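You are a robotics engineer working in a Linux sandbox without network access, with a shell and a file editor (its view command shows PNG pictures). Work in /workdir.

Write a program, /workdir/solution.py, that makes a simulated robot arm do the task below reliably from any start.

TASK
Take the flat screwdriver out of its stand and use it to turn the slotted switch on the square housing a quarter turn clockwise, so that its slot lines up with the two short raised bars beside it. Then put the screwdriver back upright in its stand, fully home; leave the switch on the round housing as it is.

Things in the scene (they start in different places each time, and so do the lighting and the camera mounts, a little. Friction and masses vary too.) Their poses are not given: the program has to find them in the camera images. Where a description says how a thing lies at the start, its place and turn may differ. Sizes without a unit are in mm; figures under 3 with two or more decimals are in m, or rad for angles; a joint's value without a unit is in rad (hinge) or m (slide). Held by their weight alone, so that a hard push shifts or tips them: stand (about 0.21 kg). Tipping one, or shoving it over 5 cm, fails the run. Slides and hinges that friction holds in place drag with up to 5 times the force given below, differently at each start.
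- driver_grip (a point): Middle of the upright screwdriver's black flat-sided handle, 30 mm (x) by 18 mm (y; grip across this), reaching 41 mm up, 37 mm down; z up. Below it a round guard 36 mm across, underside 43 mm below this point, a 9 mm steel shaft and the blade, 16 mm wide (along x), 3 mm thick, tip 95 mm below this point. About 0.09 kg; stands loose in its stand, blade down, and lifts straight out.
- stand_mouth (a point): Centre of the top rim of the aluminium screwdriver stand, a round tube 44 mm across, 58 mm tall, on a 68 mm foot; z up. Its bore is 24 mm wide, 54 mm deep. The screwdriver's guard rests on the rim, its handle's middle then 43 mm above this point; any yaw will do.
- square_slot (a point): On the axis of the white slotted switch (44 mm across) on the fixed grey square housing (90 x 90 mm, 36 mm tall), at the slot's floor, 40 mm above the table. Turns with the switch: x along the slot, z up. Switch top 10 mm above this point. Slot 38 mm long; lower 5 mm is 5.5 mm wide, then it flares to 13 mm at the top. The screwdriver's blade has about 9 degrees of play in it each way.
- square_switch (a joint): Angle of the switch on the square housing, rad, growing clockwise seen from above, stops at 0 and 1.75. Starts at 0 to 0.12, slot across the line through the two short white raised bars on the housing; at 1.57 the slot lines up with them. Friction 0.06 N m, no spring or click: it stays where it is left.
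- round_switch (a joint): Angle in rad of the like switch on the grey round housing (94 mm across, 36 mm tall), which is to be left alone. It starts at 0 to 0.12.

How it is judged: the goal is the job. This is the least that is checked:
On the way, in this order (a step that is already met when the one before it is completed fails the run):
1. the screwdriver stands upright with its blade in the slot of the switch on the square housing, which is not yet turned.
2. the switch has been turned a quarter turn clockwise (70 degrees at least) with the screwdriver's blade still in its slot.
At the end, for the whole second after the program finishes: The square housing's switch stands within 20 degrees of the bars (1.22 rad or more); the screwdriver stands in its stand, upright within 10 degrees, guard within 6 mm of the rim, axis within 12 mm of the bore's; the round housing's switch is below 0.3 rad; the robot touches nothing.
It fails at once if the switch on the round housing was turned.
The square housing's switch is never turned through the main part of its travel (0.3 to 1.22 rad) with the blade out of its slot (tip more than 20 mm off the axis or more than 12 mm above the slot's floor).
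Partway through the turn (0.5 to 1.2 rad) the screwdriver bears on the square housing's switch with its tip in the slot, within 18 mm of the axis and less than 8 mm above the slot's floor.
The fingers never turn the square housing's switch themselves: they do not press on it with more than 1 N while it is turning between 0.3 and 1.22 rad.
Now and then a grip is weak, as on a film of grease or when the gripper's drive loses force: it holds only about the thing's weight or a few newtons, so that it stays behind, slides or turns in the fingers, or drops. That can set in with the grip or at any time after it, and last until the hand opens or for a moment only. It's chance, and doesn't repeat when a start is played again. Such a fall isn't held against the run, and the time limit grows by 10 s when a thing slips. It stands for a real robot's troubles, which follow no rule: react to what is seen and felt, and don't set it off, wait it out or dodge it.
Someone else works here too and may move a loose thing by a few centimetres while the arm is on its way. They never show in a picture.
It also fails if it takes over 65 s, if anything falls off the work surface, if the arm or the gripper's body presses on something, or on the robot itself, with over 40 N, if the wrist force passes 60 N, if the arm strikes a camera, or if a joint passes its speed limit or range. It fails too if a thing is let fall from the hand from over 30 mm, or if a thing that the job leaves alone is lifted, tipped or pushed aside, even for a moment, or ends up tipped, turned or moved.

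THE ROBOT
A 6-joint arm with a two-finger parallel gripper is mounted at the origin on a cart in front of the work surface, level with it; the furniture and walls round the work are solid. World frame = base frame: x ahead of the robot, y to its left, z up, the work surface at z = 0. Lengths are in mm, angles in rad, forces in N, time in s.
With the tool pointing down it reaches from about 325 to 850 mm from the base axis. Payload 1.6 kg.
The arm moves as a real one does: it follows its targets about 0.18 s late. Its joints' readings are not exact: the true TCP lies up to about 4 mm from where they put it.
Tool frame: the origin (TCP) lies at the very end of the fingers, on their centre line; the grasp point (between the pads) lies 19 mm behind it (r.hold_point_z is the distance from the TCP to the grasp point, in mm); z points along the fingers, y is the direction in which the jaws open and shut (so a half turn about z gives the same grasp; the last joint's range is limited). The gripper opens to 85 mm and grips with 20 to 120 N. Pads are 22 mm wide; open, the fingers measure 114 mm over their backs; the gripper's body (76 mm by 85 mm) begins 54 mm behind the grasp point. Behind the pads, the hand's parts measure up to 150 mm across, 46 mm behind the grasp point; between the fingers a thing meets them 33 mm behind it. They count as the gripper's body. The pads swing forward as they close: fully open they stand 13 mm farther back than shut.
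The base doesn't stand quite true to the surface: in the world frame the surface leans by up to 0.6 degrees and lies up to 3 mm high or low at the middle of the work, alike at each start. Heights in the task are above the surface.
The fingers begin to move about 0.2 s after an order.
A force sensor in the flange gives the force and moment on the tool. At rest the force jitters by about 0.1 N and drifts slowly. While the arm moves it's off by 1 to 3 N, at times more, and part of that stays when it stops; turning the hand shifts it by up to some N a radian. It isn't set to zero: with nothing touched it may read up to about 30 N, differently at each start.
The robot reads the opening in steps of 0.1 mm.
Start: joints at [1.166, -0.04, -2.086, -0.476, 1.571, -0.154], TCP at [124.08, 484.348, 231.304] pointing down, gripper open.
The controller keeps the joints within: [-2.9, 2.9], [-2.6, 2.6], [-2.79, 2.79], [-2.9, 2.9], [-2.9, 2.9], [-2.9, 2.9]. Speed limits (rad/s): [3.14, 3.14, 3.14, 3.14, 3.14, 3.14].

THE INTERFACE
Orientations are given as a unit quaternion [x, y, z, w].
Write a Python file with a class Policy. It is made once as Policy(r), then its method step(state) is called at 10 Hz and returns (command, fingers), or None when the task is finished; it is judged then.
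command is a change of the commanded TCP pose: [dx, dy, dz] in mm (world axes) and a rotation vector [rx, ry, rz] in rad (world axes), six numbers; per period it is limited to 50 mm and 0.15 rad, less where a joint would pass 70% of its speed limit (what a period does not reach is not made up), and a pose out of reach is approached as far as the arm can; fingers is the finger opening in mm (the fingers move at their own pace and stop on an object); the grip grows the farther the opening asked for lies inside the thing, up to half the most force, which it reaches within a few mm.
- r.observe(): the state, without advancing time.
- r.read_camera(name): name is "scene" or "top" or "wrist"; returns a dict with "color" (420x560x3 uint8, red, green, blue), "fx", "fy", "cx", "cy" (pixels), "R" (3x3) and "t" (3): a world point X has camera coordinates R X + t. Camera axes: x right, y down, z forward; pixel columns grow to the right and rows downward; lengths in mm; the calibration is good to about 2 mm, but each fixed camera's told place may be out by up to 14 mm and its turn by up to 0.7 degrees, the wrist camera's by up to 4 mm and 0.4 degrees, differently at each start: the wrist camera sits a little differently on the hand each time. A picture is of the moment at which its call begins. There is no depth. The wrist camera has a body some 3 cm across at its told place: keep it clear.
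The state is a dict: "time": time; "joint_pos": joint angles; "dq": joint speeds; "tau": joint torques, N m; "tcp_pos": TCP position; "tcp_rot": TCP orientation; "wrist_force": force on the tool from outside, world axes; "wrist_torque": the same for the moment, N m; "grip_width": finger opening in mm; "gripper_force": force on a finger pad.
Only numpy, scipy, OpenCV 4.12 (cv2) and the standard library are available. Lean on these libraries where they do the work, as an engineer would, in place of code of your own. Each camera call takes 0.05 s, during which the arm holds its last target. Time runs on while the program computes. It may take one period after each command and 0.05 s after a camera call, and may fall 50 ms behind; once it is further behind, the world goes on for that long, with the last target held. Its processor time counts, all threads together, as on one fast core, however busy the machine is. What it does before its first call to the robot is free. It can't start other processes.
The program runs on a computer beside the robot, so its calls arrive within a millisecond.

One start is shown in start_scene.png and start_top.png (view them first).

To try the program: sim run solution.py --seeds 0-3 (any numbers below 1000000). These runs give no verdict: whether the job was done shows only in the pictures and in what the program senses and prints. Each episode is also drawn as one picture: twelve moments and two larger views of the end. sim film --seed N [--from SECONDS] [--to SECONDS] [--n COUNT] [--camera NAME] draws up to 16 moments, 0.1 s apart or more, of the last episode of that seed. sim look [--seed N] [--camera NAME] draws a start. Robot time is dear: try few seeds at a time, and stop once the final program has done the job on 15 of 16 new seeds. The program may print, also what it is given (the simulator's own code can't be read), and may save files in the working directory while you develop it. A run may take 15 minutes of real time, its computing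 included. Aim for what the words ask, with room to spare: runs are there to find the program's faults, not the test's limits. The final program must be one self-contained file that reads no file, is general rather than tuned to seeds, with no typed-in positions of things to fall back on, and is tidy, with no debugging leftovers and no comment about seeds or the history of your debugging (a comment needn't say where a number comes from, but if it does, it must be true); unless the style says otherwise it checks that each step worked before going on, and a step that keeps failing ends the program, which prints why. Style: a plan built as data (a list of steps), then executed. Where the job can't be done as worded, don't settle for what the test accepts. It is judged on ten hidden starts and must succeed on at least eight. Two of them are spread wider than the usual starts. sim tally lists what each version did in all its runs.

View /workdir/start_scene.png

View /workdir/start_top.png

```bash
cd /workdir; ls -la; sim --help; sim run --help; sim look --help; sim film --help; nproc
```

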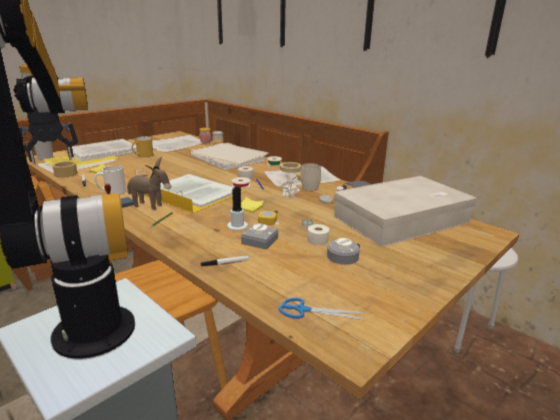

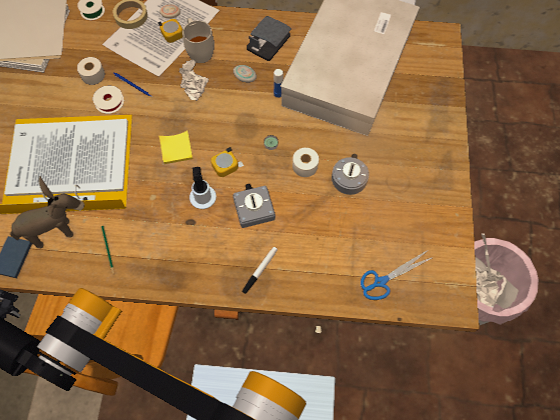

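```text
total 652
drwxr-xr-x  3 agent agent   4096 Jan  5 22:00 .
drwxr-xr-x 23 root  root    4096 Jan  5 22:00 ..
drwxr-xr-x  2 agent agent   4096 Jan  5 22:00 pics
-rw-r--r--  1 agent agent 295214 Jan  1  1970 start_scene.png
-rw-r--r--  1 agent agent 355477 Jan  1  1970 start_top.png
usage: sim [-h] {run,look,film,tally} ...

positional arguments:
  {run,look,film,tally}

options:
  -h, --help            show this help message and exit
usage: sim run [-h] [--seeds SEEDS] [--film] program

positional arguments:
  program

options:
  -h, --help     show this help message and exit
  --seeds SEEDS
  --film
usage: sim look [-h] [--seed SEED] [--camera CAMERA]

options:
  -h, --help       show this help message and exit
  --seed SEED
  --camera CAMERA
usage: sim film [-h] [--seed SEED] [--from START] [--to STOP] [--n N]
                [--camera CAMERA]

options:
  -h, --help       show this help message and exit
  --seed SEED
  --from START
  --to STOP
  --n N
  --camera CAMERA
4
```

```bash
cd /workdir; for s in 0 1 2 3 4 5; do sim look --seed $s --camera top; done; sim look --seed 0 --camera wrist; sim look --seed 1; ls pics; python3 -c "import cv2,scipy;print(cv2.__version__,scipy.__version__)"
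```

```text
picture: /workdir/pics/look_1.png
picture: /workdir/pics/look_2.png
picture: /workdir/pics/look_3.png
picture: /workdir/pics/look_4.png
picture: /workdir/pics/look_5.png
picture: /workdir/pics/look_6.png
picture: /workdir/pics/look_7.png
picture: /workdir/pics/look_8.png
look_1.png
look_2.png
look_3.png
look_4.png
look_5.png
look_6.png
look_7.png
look_8.png
4.12.0 1.16.1
```

```bash
cd /workdir; python3 -c "
import cv2,numpy as np
im=[cv2.imread(f'pics/look_{i}.png') for i in range(1,9)]
print([i.shape for i in im])
im=[cv2.resize(i,(560,420)) for i in im]+[np.zeros((420,560,3),np.uint8)]
cv2.imwrite('m.png',np.vstack([np.hstack(im[i:i+3]) for i in (0,3,6)]))"
```

View /workdir/m.png

```text
[(420, 560, 3), (420, 560, 3), (420, 560, 3), (420, 560, 3), (420, 560, 3), (420, 560, 3), (420, 560, 3), (420, 560, 3)]
```

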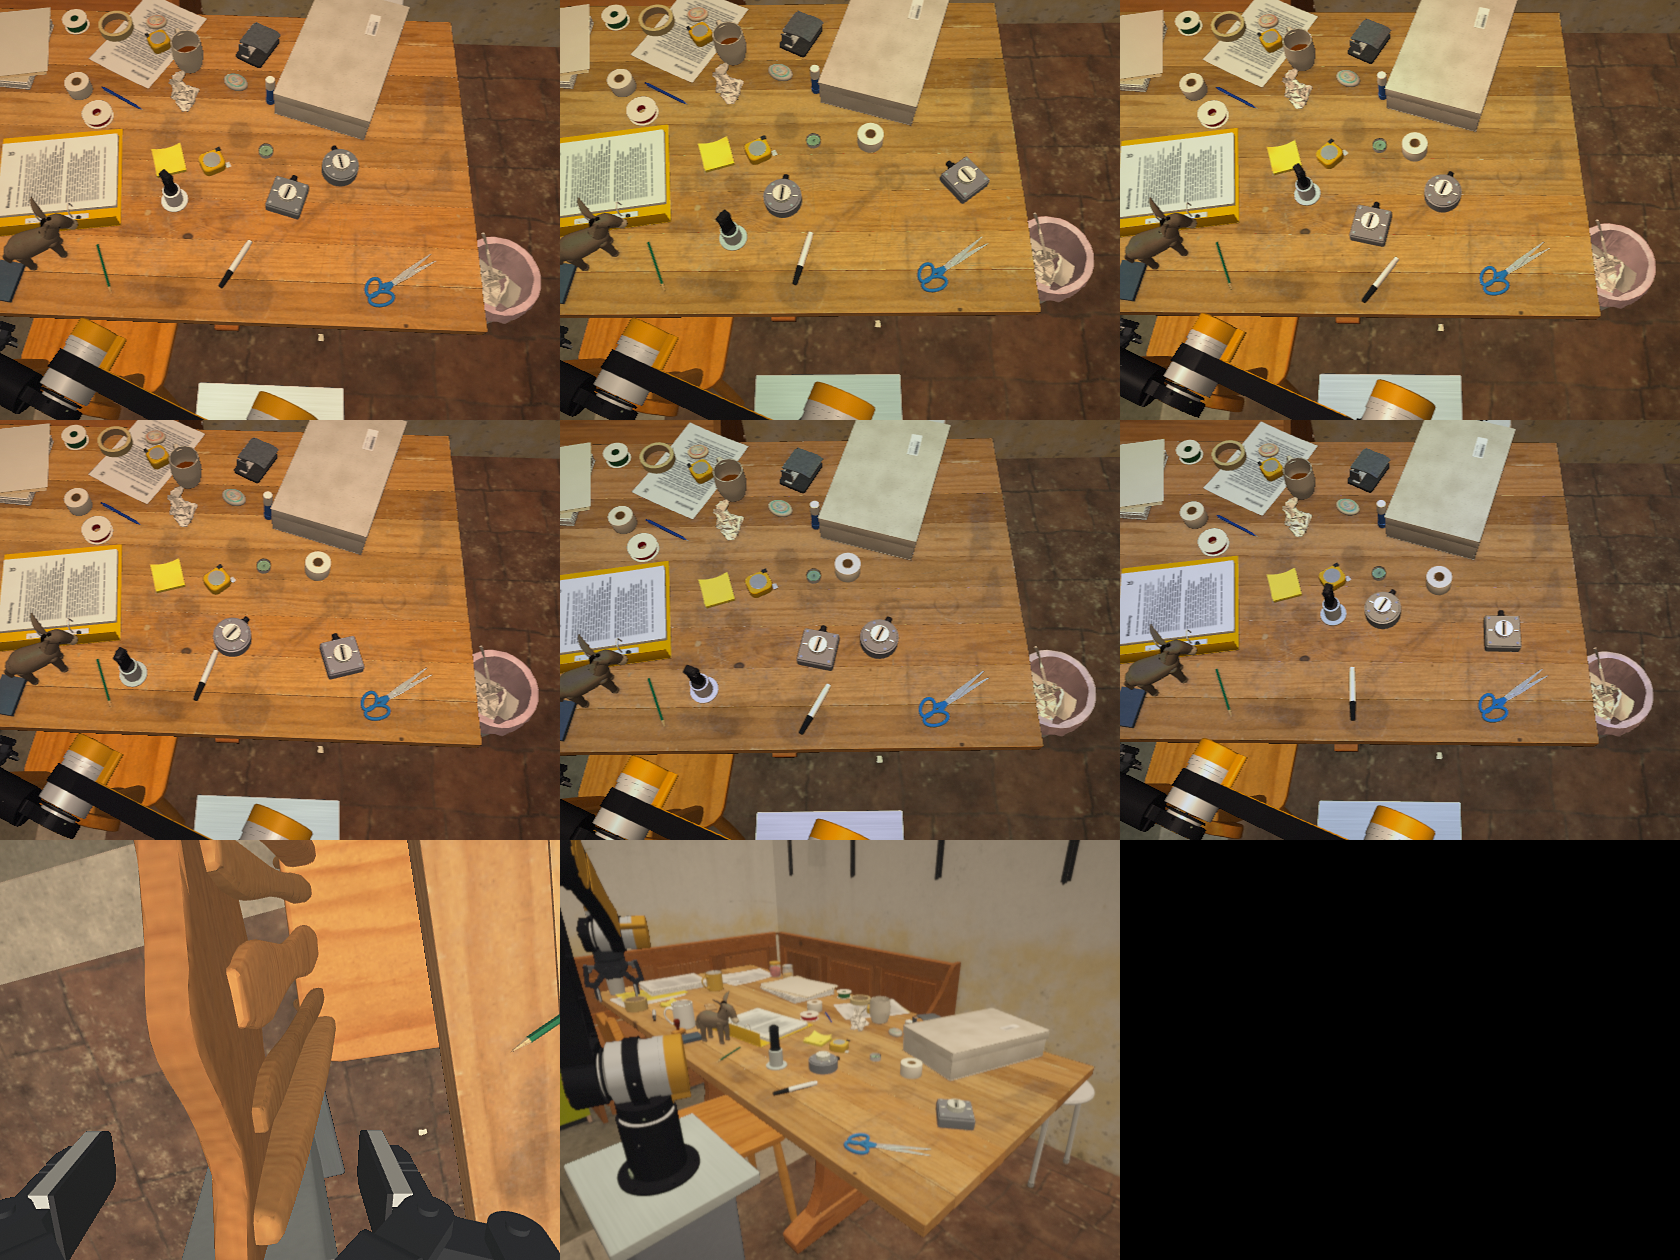

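```bash
cd /workdir; mkdir -p d; cat > p0.py <<'E'
import numpy as np,pickle,time,os
from scipy.spatial.transform import Rotation as Ro
class Policy:
    def __init__(s,r): s.r=r
    def step(s,st):
        c={n:s.r.read_camera(n) for n in('top','scene','wrist')}
        k=int(abs(c['top']['t'][0])*1000)
        pickle.dump((st,c),open(f'/workdir/d/s_{k}.pk','wb'))
        np.set_printoptions(precision=3,suppress=True)
        print(k,st,s.r.hold_point_z,[a for a in dir(s.r) if a[0]!='_'])
        for n,v in c.items(): print(n,v['fx'],v['fy'],v['cx'],v['cy'],v['R'],-np.array(v['R']).T@v['t'])
        T=Ro.from_quat(st['tcp_rot']).as_matrix();v=c['wrist'];R=np.array(v['R'])
        print('T',T,'cam in tool',T.T@(-R.T@v['t']-st['tcp_pos']),T.T@R.T)
        return None
E
sim run p0.py --seeds 0-1; ls d
```

```text
seed 0: ran (1.45 s)
  peaks (forces smoothed over 0.04 s; joint_speed as a share of its limit): {'wrist_N': 0.04, 'joint_speed': 0.0}
  printed:
    22846 {'time': 0.0, 'joint_pos': array([ 1.166, -0.038, -2.089, -0.473,  1.57 , -0.154]), 'dq': array([ 0.001, -0.001, -0.001, -0.   , -0.001, -0.   ]), 'tau': array([  0.023, -14.825,  16.64 ,  -4.317,  -0.008,   0.015]), 'tcp_pos': array([123.541, 482.987, 228.73 ]), 'tcp_rot': array([ 0.79 ,  0.613, -0.003,  0.002]), 'wrist_force': array([  7.976,  15.334, -25.685]), 'wrist_torque': array([ 0.402, -0.485, -0.164]), 'gripper_force': 0.0, 'grip_width': 85.44600000000001} 18.700000000000003 ['MotionError', 'hold_point_z', 'observe', 'read_camera']
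    top 567.8928305188465 567.8928305188465 279.0160195005592 208.48015653683458 [[ 0.029 -1.     0.011]
     [-0.906 -0.031 -0.422]
     [ 0.422  0.002 -0.907]] [ -19.02    -8.932 1300.562]
    scene 409.463076433723 409.463076433723 281.65922887204135 214.00616771732294 [[ 0.716 -0.697 -0.03 ]
     [-0.318 -0.288 -0.903]
     [ 0.621  0.657 -0.428]] [-213.191 -798.146  607.917]
    wrist 416.6598111150836 416.6598111150836 280.4636134953181 207.39980360561097 [[ 0.969 -0.248  0.001]
     [-0.236 -0.922  0.307]
     [-0.076 -0.298 -0.952]] [158.624 553.814 371.524]
    T [[ 0.248  0.969 -0.002]
     [ 0.969 -0.248 -0.006]
     [-0.007 -0.    -1.   ]] cam in tool [  76.382   16.376 -143.301] [[ 0.    -0.954 -0.301]
     [ 1.    -0.     0.001]
     [-0.001 -0.301  0.954]]
seed 1: ran (1.45 s)
  peaks (forces smoothed over 0.04 s; joint_speed as a share of its limit): {'wrist_N': 0.04, 'joint_speed': 0.0}
  printed:
    7629 {'time': 0.0, 'joint_pos': array([ 1.166, -0.038, -2.089, -0.473,  1.57 , -0.154]), 'dq': array([-0.   ,  0.   , -0.001,  0.   ,  0.002,  0.001]), 'tau': array([  0.031, -14.874,  16.658,  -4.312,   0.033,   0.035]), 'tcp_pos': array([123.539, 482.986, 228.728]), 'tcp_rot': array([ 0.79 ,  0.613, -0.003,  0.002]), 'wrist_force': array([  2.285, -14.616,  -6.623]), 'wrist_torque': array([-0.161,  0.052, -0.155]), 'gripper_force': 0.0, 'grip_width': 85.44600000000001} 18.700000000000003 ['MotionError', 'hold_point_z', 'observe', 'read_camera']
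    top 567.8928305188465 567.8928305188465 279.0160195005592 208.48015653683458 [[-0.005 -1.    -0.007]
     [-0.916  0.007 -0.402]
     [ 0.402  0.005 -0.916]] [ -29.15   -16.705 1289.81 ]
    scene 409.463076433723 409.463076433723 281.65922887204135 214.00616771732294 [[ 0.723 -0.691  0.001]
     [-0.293 -0.308 -0.905]
     [ 0.626  0.654 -0.425]] [-193.564 -777.472  602.708]
    wrist 416.6598111150836 416.6598111150836 280.4636134953181 207.39980360561097 [[ 0.969 -0.248  0.001]
     [-0.236 -0.922  0.307]
     [-0.076 -0.298 -0.952]] [158.627 553.813 371.526]
    T [[ 0.248  0.969 -0.002]
     [ 0.969 -0.248 -0.006]
     [-0.007 -0.    -1.   ]] cam in tool [  76.382   16.38  -143.306] [[ 0.    -0.954 -0.301]
     [ 1.    -0.     0.001]
     [-0.001 -0.301  0.954]]
2 run
s_22846.pk
s_7629.pk
```

```bash
cd /workdir; cat > u.py <<'E'
import numpy as np,pickle,cv2
def back(c,uv,z):
    R=np.array(c['R']);o=-R.T@c['t'];d=R.T@[(uv[0]-c['cx'])/c['fx'],(uv[1]-c['cy'])/c['fy'],1];return o+d*(z-o[2])/d[2]
E
python3 -c "
from u import *
o=[]
for f,p in(('22846',[((174,200),3),((288,191),50),((341,160),50)]),('7629',[((172,237),3),((406,174),50),((222,191),50)])):
    st,c=pickle.load(open(f'd/s_{f}.pk','rb'))
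    print([back(c['top'],*a).round() for a in p])
    o.append(cv2.resize(c['top']['color'][120:260,140:440,::-1],None,fx=5,fy=5,interpolation=cv2.INTER_CUBIC))
cv2.imwrite('m.png',np.vstack(o))"
```

View /workdir/m.png

```text
[array([600., 261.,   3.]), array([612., -27.,  50.]), array([ 704., -159.,   50.])]
[array([462., 250.,   3.]), array([ 604., -321.,   50.]), array([562., 127.,  50.])]
```

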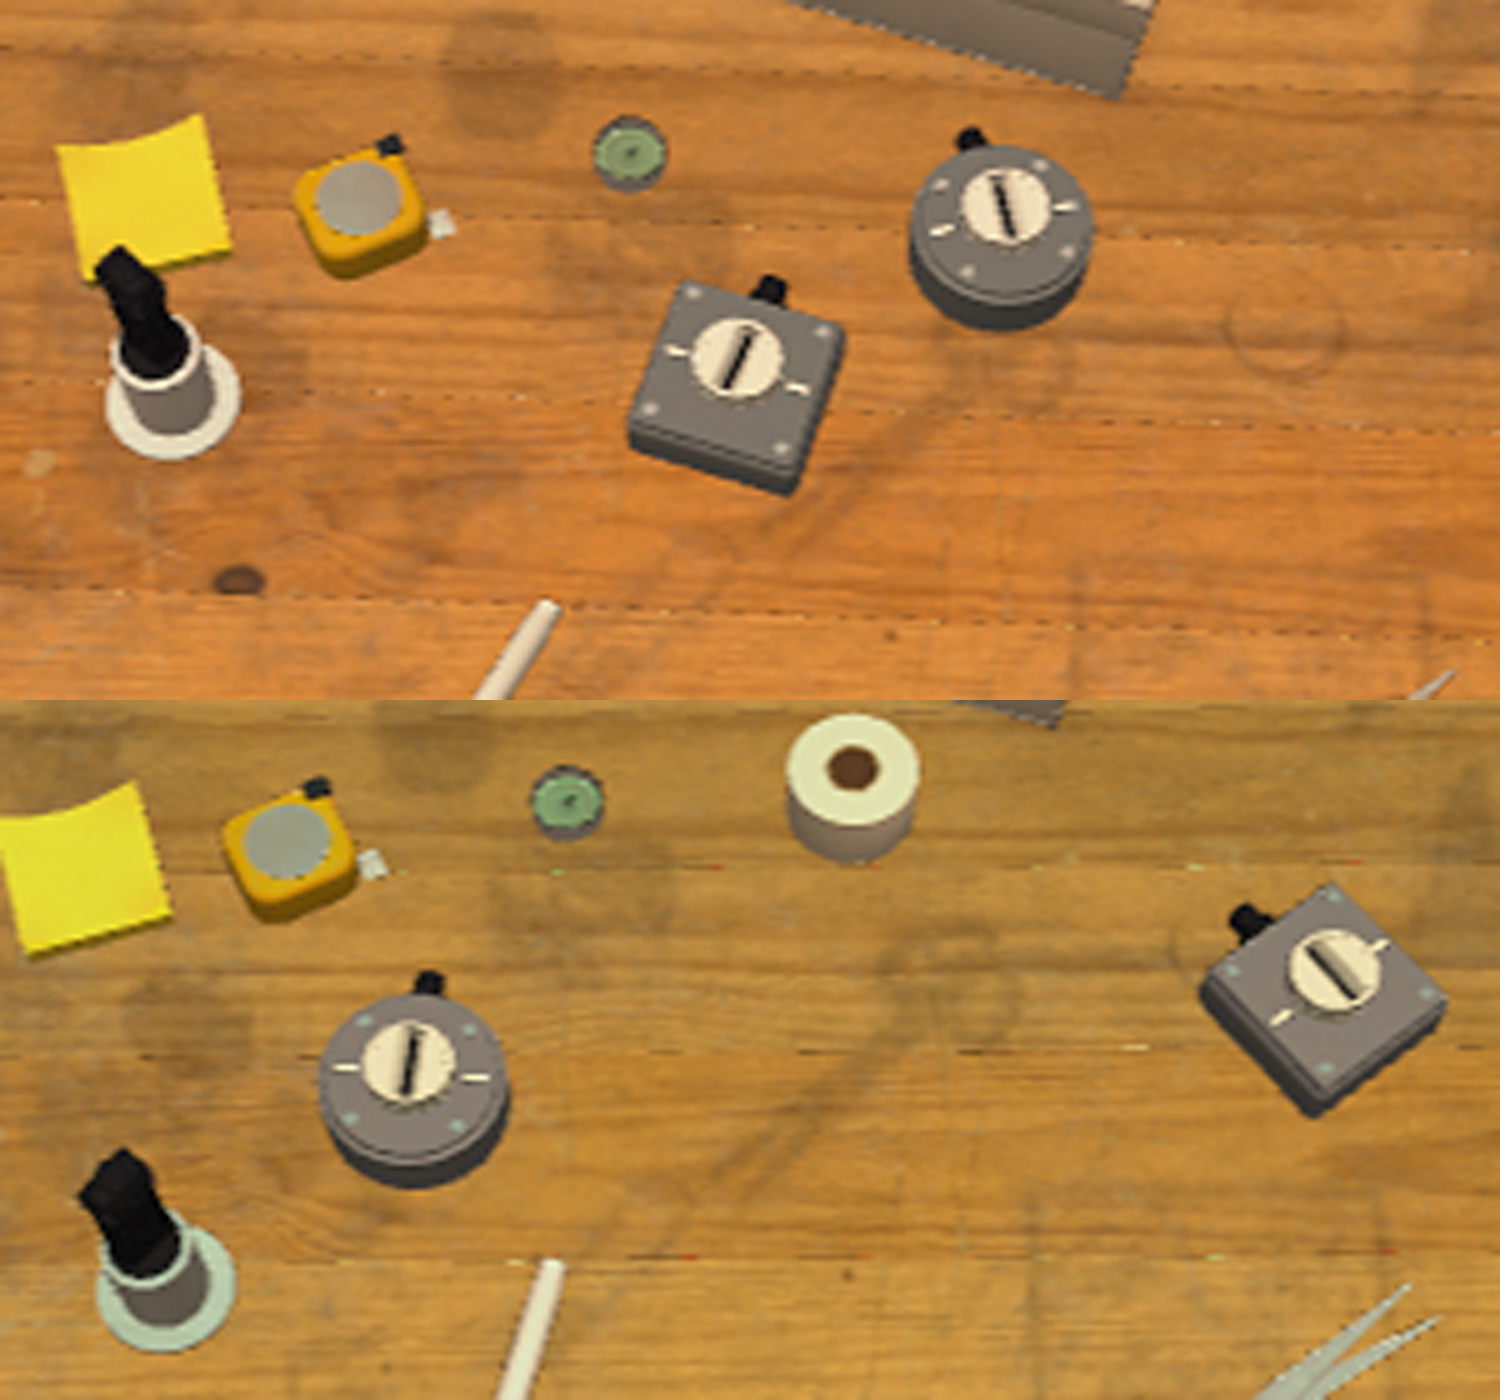

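```bash
cd /workdir; cat > p1.py <<'E'
import numpy as np,pickle
from scipy.spatial.transform import Rotation as Ro
def down(y): return Ro.from_euler('z',y)*Ro.from_euler('x',np.pi)
class Policy:
    def __init__(s,r):
        s.r=r;st=r.observe();s.p=np.array(st['tcp_pos']);s.R=Ro.from_quat(st['tcp_rot']);s.f=85;s.g=s.run();s.log=[];s.pics=[]
    def step(s,st):
        s.st=st;s.log.append((st,s.p.copy(),s.R.as_quat()))
        o=next(s.g,None)
        if o is None: pickle.dump((s.log,s.pics),open('/workdir/d/e0.pk','wb'))
        return o
    def mv(s,p,y,v=300):
        p0,R0=s.p.copy(),s.R;rv=(down(y)*R0.inv()).as_rotvec()
        n=int(max(np.linalg.norm(p-p0)/v*15,np.linalg.norm(rv)*12,4))+1
        for i in range(1,n+1):
            u=i/n;u=u*u*(3-2*u);q=p0+(p-p0)*u;R=Ro.from_rotvec(rv*u)*R0
            c=np.r_[q-s.p,(R*s.R.inv()).as_rotvec()];s.p,s.R=q,R
            yield c,s.f
        yield from s.w(5)
    def w(s,n):
        for i in range(n): yield np.zeros(6),s.f
        s.pics.append((s.r.observe(),s.r.read_camera('wrist')))
        print(round(s.st['time'],2),s.p.round(1),s.st['tcp_pos'].round(1),s.st['joint_pos'].round(2),s.st['wrist_force'].round(1),s.st['grip_width'])
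    def run(s):
        A=np.array
        yield from s.mv(A([600,261,230.]),0)
        yield from s.mv(A([600,261,165.]),0)
        yield from s.mv(A([600,261,165.]),1.4)
        yield from s.mv(A([600,261,165.]),-1.0)
        yield from s.mv(A([612,-27,170.]),0)
        yield from s.mv(A([612,-27,90.]),0)
        yield from s.mv(A([612,-27,90.]),-1.6)
        s.f=18
        yield from s.mv(A([612,-27,90.]),1.4)
E
sim run p1.py --seeds 0; python3 -c "
from u import *
l,p=pickle.load(open('d/e0.pk','rb'))
im=[c['color'][...,::-1] for s,c in p];im+=[im[0]*0]
cv2.imwrite('m.png',np.vstack([np.hstack(im[i:i+3]) for i in (0,3,6)]))"
```

View /workdir/m.png

```text
seed 0: ran (21.2 s)
  peaks (forces smoothed over 0.04 s; joint_speed as a share of its limit): {'wrist_N': 1.26, 'joint_speed': 0.46}
  printed:
    3.2 [600. 261. 230.] [600.4 262.5 232.6] [ 0.3   0.36 -1.61 -0.41  1.57  0.3 ] [ 11.8  10.9 -25.8] 85.042
    4.25 [600. 261. 165.] [600.7 262.4 168. ] [ 0.3   0.44 -1.7  -0.58  1.57  0.3 ] [ 12.   11.3 -25.2] 85.042
    6.5 [600. 261. 165.] [600.4 262.3 167.4] [ 0.29  0.44 -1.7  -0.58  1.58 -1.11] [  7.6  15.8 -25.5] 85.042
    9.95 [600. 261. 165.] [600.6 262.3 167.6] [ 0.3   0.45 -1.7  -0.57  1.56  1.3 ] [  9.9   6.3 -25.2] 85.042
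    12.0 [612. -27. 170.] [612.4 -25.4 172.2] [-0.17  0.34 -1.84 -0.62  1.57 -0.17] [ 12.2  11.3 -25.9] 85.042
    13.05 [612. -27.  90.] [612.8 -25.7  93.2] [-0.17  0.49 -1.91 -0.84  1.57 -0.17] [ 12.1  10.7 -25.2] 85.042
    15.6 [612. -27.  90.] [612.4 -25.7  92.5] [-0.16  0.49 -1.91 -0.83  1.56  1.44] [  7.    5.  -25.6] 85.042
    19.85 [612. -27.  90.] [612.4 -25.6  92.2] [-0.17  0.49 -1.91 -0.83  1.58 -1.57] [  7.6  15.8 -25.4] 17.978
seed 0 drawn, picture: /workdir/pics/film_3_0.png
1 run
```

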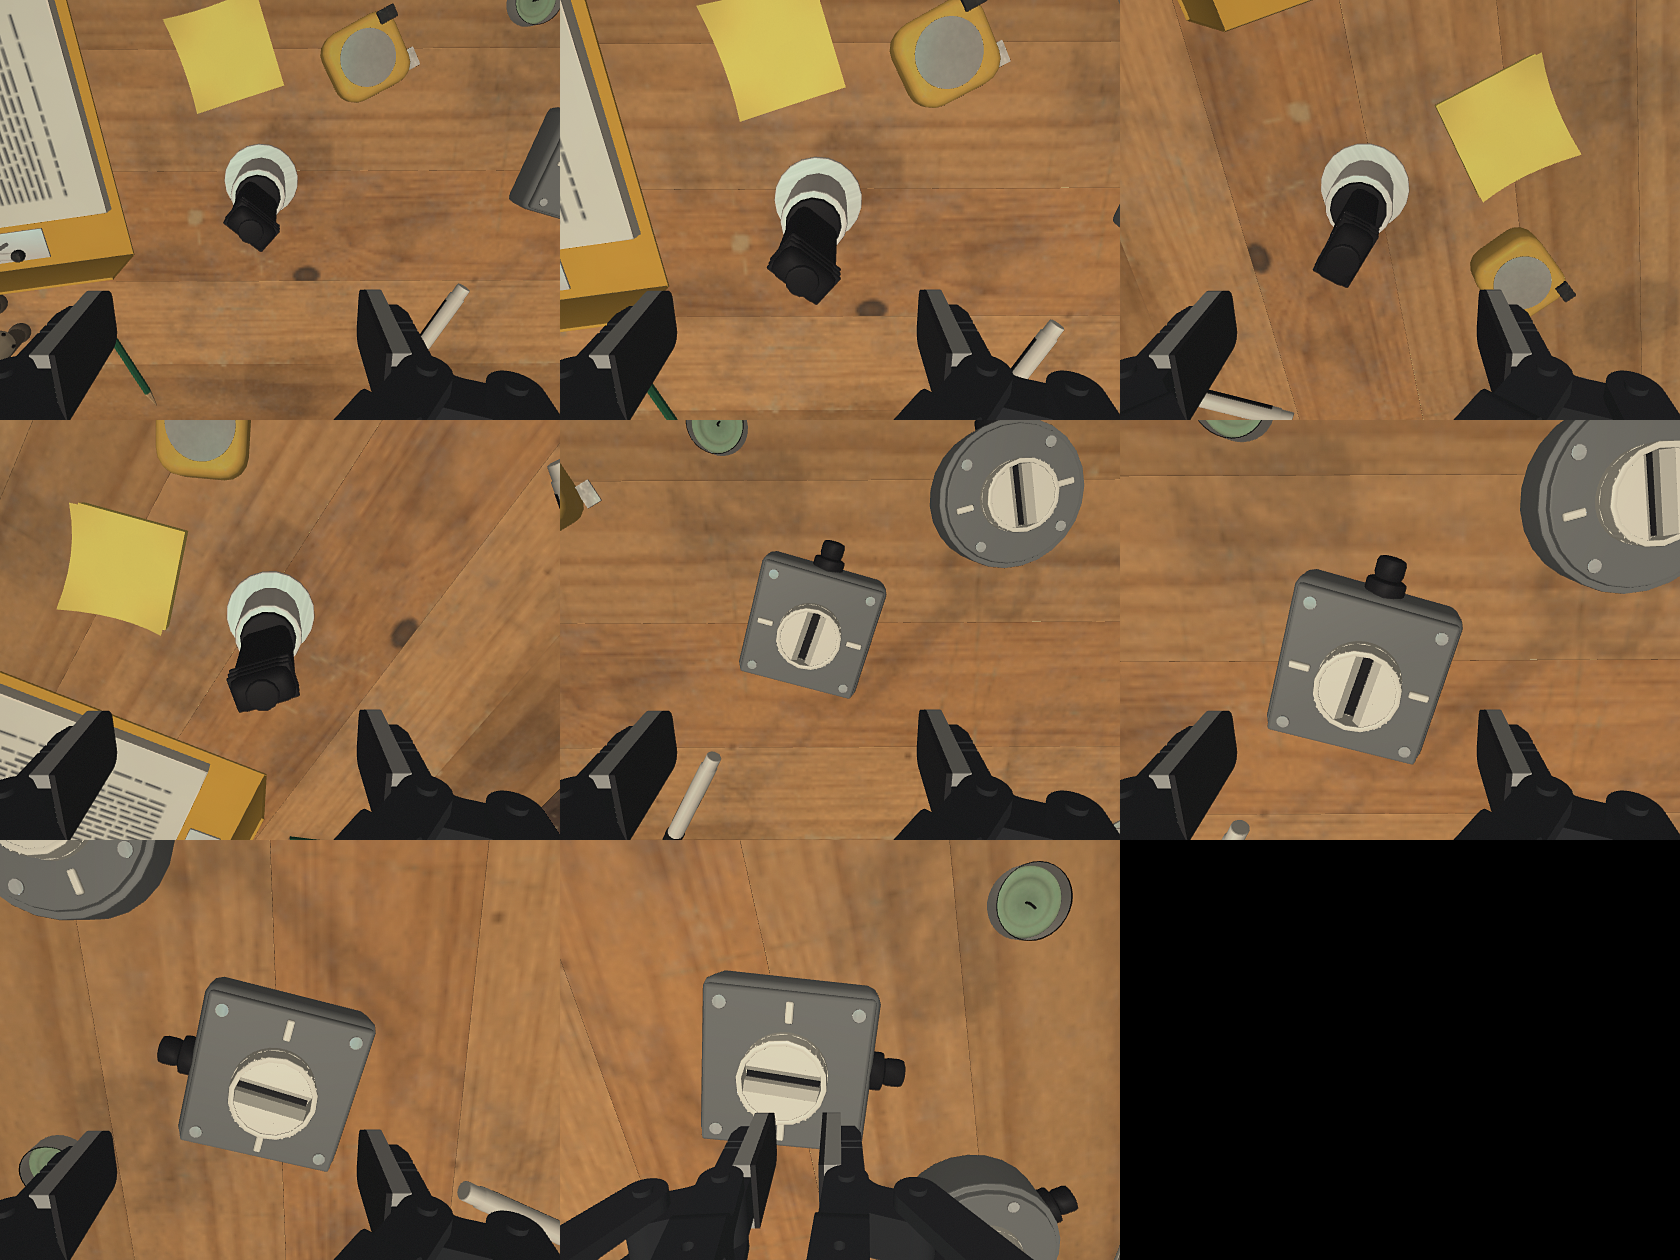

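```bash
cd /workdir; python3 -c "
from u import *
l,p=pickle.load(open('d/e0.pk','rb'))
o=[]
for i,(x,y),g in((1,(250,230),.5),(2,(240,215),.5),(3,(265,220),.5),(5,(240,255),1),(6,(275,235),1),(7,(230,220),1)):
    a=p[i][1]['color'][y-100:y+100,x-90:x+90,::-1]
    a=(255*(a/255)**g).astype(np.uint8)
    o.append(cv2.resize(a,None,fx=3.6,fy=3.6,interpolation=cv2.INTER_CUBIC))
cv2.imwrite('m.png',np.vstack([np.hstack(o[:3]),np.hstack(o[3:])]))
from scipy.spatial.transform import Rotation as Ro
for s,c,q in l[:70]: print(round(s['time'],2),(s['tcp_pos']-c).round(1),(Ro.from_quat(s['tcp_rot'])*Ro.from_quat(q).inv()).as_rotvec().round(4),s['wrist_force'].round(1),s['wrist_torque'].round(2))
"
```

View /workdir/m.png

```text
0.0 [0. 0. 0.] [0. 0. 0.] [  8.   15.3 -25.7] [ 0.4  -0.48 -0.16]
0.1 [-1.9  0.9 -0. ] [-0.      0.      0.0053] [  8.   15.2 -25.6] [ 0.4  -0.48 -0.17]
0.2 [-7.3  3.5  0.1] [0.001  0.0021 0.0193] [  7.2  15.7 -26.2] [ 0.4  -0.49 -0.15]
0.3 [-12.    6.7   1.3] [0.0037 0.0011 0.0331] [  6.9  15.4 -25.4] [ 0.39 -0.44 -0.15]
0.4 [-16.8   9.4   2. ] [ 0.0051 -0.0001  0.047 ] [  7.1  15.6 -25.3] [ 0.39 -0.46 -0.18]
0.5 [-21.4  11.7   2.2] [ 0.0054 -0.001   0.0601] [  7.6  15.5 -25.6] [ 0.38 -0.45 -0.16]
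0.6 [-25.6  13.8   2.4] [ 0.0055 -0.0016  0.0722] [  7.3  15.2 -25.6] [ 0.38 -0.46 -0.16]
0.7 [-29.5  15.7   2.4] [ 0.0055 -0.0019  0.0833] [  7.3  15.4 -25.8] [ 0.37 -0.46 -0.15]
0.8 [-33.   17.5   2.4] [ 0.0054 -0.0022  0.0932] [  7.8  15.7 -26. ] [ 0.36 -0.47 -0.16]
0.9 [-36.1  19.    2.4] [ 0.0051 -0.0025  0.1018] [  8.3  15.2 -25.9] [ 0.36 -0.46 -0.16]
1.0 [-39.1  19.8   2.3] [ 0.0049 -0.0028  0.109 ] [  8.7  15.3 -26. ] [ 0.33 -0.45 -0.15]
1.1 [-41.6  20.4   1.9] [ 0.0039 -0.0024  0.1148] [  9.1  15.1 -26.1] [ 0.31 -0.45 -0.16]
1.2 [-43.3  21.3   2. ] [ 0.0038 -0.0029  0.1193] [ 10.1  15.5 -26.2] [ 0.3  -0.45 -0.14]
1.3 [-44.5  22.    2. ] [ 0.0035 -0.0032  0.1223] [  8.8  14.5 -25.9] [ 0.29 -0.43 -0.15]
1.4 [-45.1  22.3   2.1] [ 0.0032 -0.0035  0.1241] [ 10.   15.6 -26.1] [ 0.27 -0.45 -0.15]
1.5 [-45.3  22.5   2.1] [ 0.0029 -0.0037  0.1245] [ 10.3  15.1 -25.8] [ 0.27 -0.44 -0.14]
1.6 [-44.9  22.4   2.3] [ 0.0028 -0.0044  0.1235] [ 10.5  14.8 -25.9] [ 0.22 -0.43 -0.13]
1.7 [-43.6  22.    2.7] [ 0.0032 -0.0061  0.1208] [ 10.7  13.5 -25.8] [ 0.21 -0.41 -0.12]
1.8 [-41.8  20.8   2.8] [ 0.0029 -0.0066  0.1158] [ 10.5  13.4 -26. ] [ 0.2  -0.4  -0.12]
1.9 [-39.3  18.8   2.9] [-0.0007 -0.0082  0.11  ] [ 11.5  12.6 -25.7] [ 0.18 -0.39 -0.11]
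2.0 [-37.   17.6   2.9] [-0.0011 -0.0082  0.1035] [ 11.1  12.5 -25.7] [ 0.18 -0.37 -0.1 ]
2.1 [-34.2  16.1   3. ] [-0.0014 -0.0082  0.0955] [ 11.2  12.2 -25.3] [ 0.16 -0.38 -0.09]
2.2 [-30.9  14.3   3. ] [-0.0019 -0.0083  0.0862] [ 10.5  12.1 -25.7] [ 0.19 -0.35 -0.09]
2.3 [-27.1  12.3   3. ] [-0.0022 -0.0083  0.0756] [ 11.4  12.5 -25.4] [ 0.16 -0.35 -0.09]
2.4 [-22.7  10.1   3. ] [-0.0024 -0.0083  0.0636] [ 11.7  11.7 -26.2] [ 0.15 -0.33 -0.08]
2.5 [-17.9   7.6   3. ] [-0.0026 -0.0083  0.0501] [ 11.5  11.2 -25.9] [ 0.13 -0.34 -0.07]
2.6 [-12.5   5.4   2.9] [-0.0028 -0.0081  0.0352] [ 11.6  10.8 -25.9] [ 0.13 -0.34 -0.08]
2.7 [-6.7  3.3  2.8] [-0.0024 -0.0077  0.0196] [ 11.7  11.3 -26.3] [ 0.13 -0.34 -0.07]
2.8 [-2.4  1.8  2.7] [-0.0017 -0.0073  0.0077] [ 12.1  10.9 -26. ] [ 0.13 -0.31 -0.08]
2.9 [-0.5  1.4  2.6] [-0.0012 -0.007   0.0027] [ 12.   10.8 -25.7] [ 0.14 -0.31 -0.07]
3.0 [0.1 1.4 2.6] [-0.0009 -0.0068  0.001 ] [ 11.7  10.7 -25.7] [ 0.15 -0.32 -0.07]
3.1 [0.3 1.4 2.6] [-0.0007 -0.0067  0.0004] [ 12.   11.4 -25.8] [ 0.14 -0.33 -0.07]
3.2 [0.4 1.5 2.6] [-0.0006 -0.0067  0.0002] [ 11.8  10.9 -25.8] [ 0.14 -0.33 -0.07]
3.35 [0.5 1.4 9. ] [-0.0006 -0.0062 -0.    ] [ 11.5  10.8 -25.4] [ 0.13 -0.3  -0.09]
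3.45 [ 1.6  1.7 22.7] [ 0.0005 -0.0097 -0.0001] [ 11.5  11.1 -23.9] [ 0.14 -0.31 -0.07]
3.55 [ 1.4  1.7 30.8] [ 0.0002 -0.0087 -0.0001] [ 11.9  10.6 -25.4] [ 0.14 -0.3  -0.07]
3.65 [ 1.3  1.6 31.1] [-0.0002 -0.0073 -0.0002] [ 11.4  11.2 -25.6] [ 0.15 -0.32 -0.08]
3.75 [ 1.   1.5 21.7] [-0.0007 -0.0058 -0.0002] [ 11.8  11.1 -26.5] [ 0.13 -0.31 -0.09]
3.85 [ 0.7  1.4 10.4] [-0.0009 -0.005  -0.0002] [ 11.8  10.7 -25.8] [ 0.13 -0.31 -0.07]
3.95 [0.7 1.4 5.5] [-0.0007 -0.0059 -0.0002] [ 11.6  11.2 -25.8] [ 0.15 -0.31 -0.06]
4.05 [0.8 1.4 3.9] [-0.0002 -0.0068 -0.0002] [ 11.7  11.2 -25.6] [ 0.15 -0.31 -0.07]
4.15 [0.8 1.4 3.3] [-0.0001 -0.0071 -0.0002] [ 11.6  11.5 -25.3] [ 0.14 -0.33 -0.08]
4.25 [0.7 1.4 3. ] [-0.0002 -0.007  -0.0002] [ 12.   11.3 -25.2] [ 0.15 -0.33 -0.08]
4.4 [0.6 1.4 2.8] [-0.0002 -0.0068 -0.0142] [ 11.6  11.2 -25.4] [ 0.15 -0.33 -0.07]
4.5 [0.6 1.4 2.7] [-0.0001 -0.0067 -0.0442] [ 12.1  11.  -25.2] [ 0.14 -0.33 -0.07]
4.6 [0.6 1.4 2.6] [ 0.0002 -0.0066 -0.0796] [ 12.   11.4 -25.3] [ 0.14 -0.32 -0.08]
4.7 [0.5 1.5 2.6] [ 0.0006 -0.0066 -0.1139] [ 11.6  11.4 -25. ] [ 0.16 -0.35 -0.09]
4.8 [0.5 1.4 2.6] [ 0.0011 -0.0065 -0.1439] [ 11.6  11.7 -25.7] [ 0.17 -0.35 -0.09]
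4.9 [0.5 1.4 2.6] [ 0.0017 -0.0063 -0.1685] [ 11.8  12.  -25.4] [ 0.17 -0.37 -0.09]
5.0 [0.5 1.4 2.5] [ 0.0023 -0.006  -0.1872] [ 11.5  12.3 -25.4] [ 0.17 -0.39 -0.12]
5.1 [0.5 1.4 2.5] [ 0.003  -0.0057 -0.2004] [ 10.6  13.1 -25.9] [ 0.21 -0.39 -0.12]
5.2 [0.6 1.4 2.5] [ 0.0037 -0.0054 -0.2078] [ 10.9  13.1 -26. ] [ 0.23 -0.42 -0.14]
5.3 [0.6 1.4 2.5] [ 0.0044 -0.0051 -0.2093] [ 11.2  14.1 -25.9] [ 0.25 -0.46 -0.14]
5.4 [0.6 1.4 2.5] [ 0.0051 -0.0048 -0.2049] [  9.8  14.6 -26.2] [ 0.27 -0.47 -0.15]
5.5 [0.6 1.4 2.5] [ 0.0057 -0.0046 -0.1946] [  9.2  14.4 -25.7] [ 0.29 -0.46 -0.16]
5.6 [0.6 1.4 2.5] [ 0.0062 -0.0044 -0.1785] [  8.9  15.1 -25.1] [ 0.33 -0.47 -0.15]
5.7 [0.5 1.4 2.3] [ 0.0063 -0.0035 -0.1565] [  8.7  15.1 -25.4] [ 0.34 -0.48 -0.16]
5.8 [0.3 1.3 2.2] [ 0.0064 -0.0028 -0.1286] [  8.4  15.5 -25.5] [ 0.37 -0.46 -0.17]
5.9 [0.2 1.3 2.1] [ 0.0064 -0.0022 -0.0949] [  7.9  14.7 -25. ] [ 0.38 -0.47 -0.17]
6.0 [0.1 1.3 2. ] [ 0.0064 -0.0017 -0.0552] [  8.3  16.  -25.2] [ 0.41 -0.48 -0.17]
6.1 [-0.   1.2  1.8] [ 0.0062 -0.0012 -0.0233] [  7.7  16.2 -25.5] [ 0.42 -0.47 -0.17]
6.2 [-0.1  1.2  1.6] [ 0.0061 -0.0005 -0.0088] [  7.8  15.6 -25.4] [ 0.41 -0.49 -0.17]
6.3 [0.1 1.3 2. ] [ 0.0062 -0.0009 -0.0033] [  7.4  15.5 -25.6] [ 0.41 -0.48 -0.16]
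6.4 [0.3 1.3 2.2] [ 0.0063 -0.0011 -0.0013] [  7.6  15.5 -25.7] [ 0.43 -0.48 -0.17]
6.5 [0.4 1.3 2.4] [ 0.0063 -0.0013 -0.0006] [  7.6  15.8 -25.5] [ 0.41 -0.47 -0.16]
6.65 [0.5 1.3 2.5] [ 0.0063 -0.0014  0.008 ] [  7.5  15.6 -25.8] [ 0.42 -0.47 -0.16]
6.75 [0.5 1.4 2.5] [ 0.0063 -0.0015  0.0271] [  7.6  15.8 -25.3] [ 0.41 -0.47 -0.16]
6.85 [0.5 1.4 2.5] [ 0.0063 -0.0016  0.0496] [  7.8  15.6 -25.6] [ 0.4  -0.47 -0.16]
6.95 [0.5 1.4 2.5] [ 0.0063 -0.0017  0.0727] [  7.3  15.5 -25.2] [ 0.4  -0.46 -0.15]
7.05 [0.5 1.4 2.5] [ 0.0063 -0.0017  0.095 ] [  7.9  15.1 -25.3] [ 0.39 -0.48 -0.16]
```

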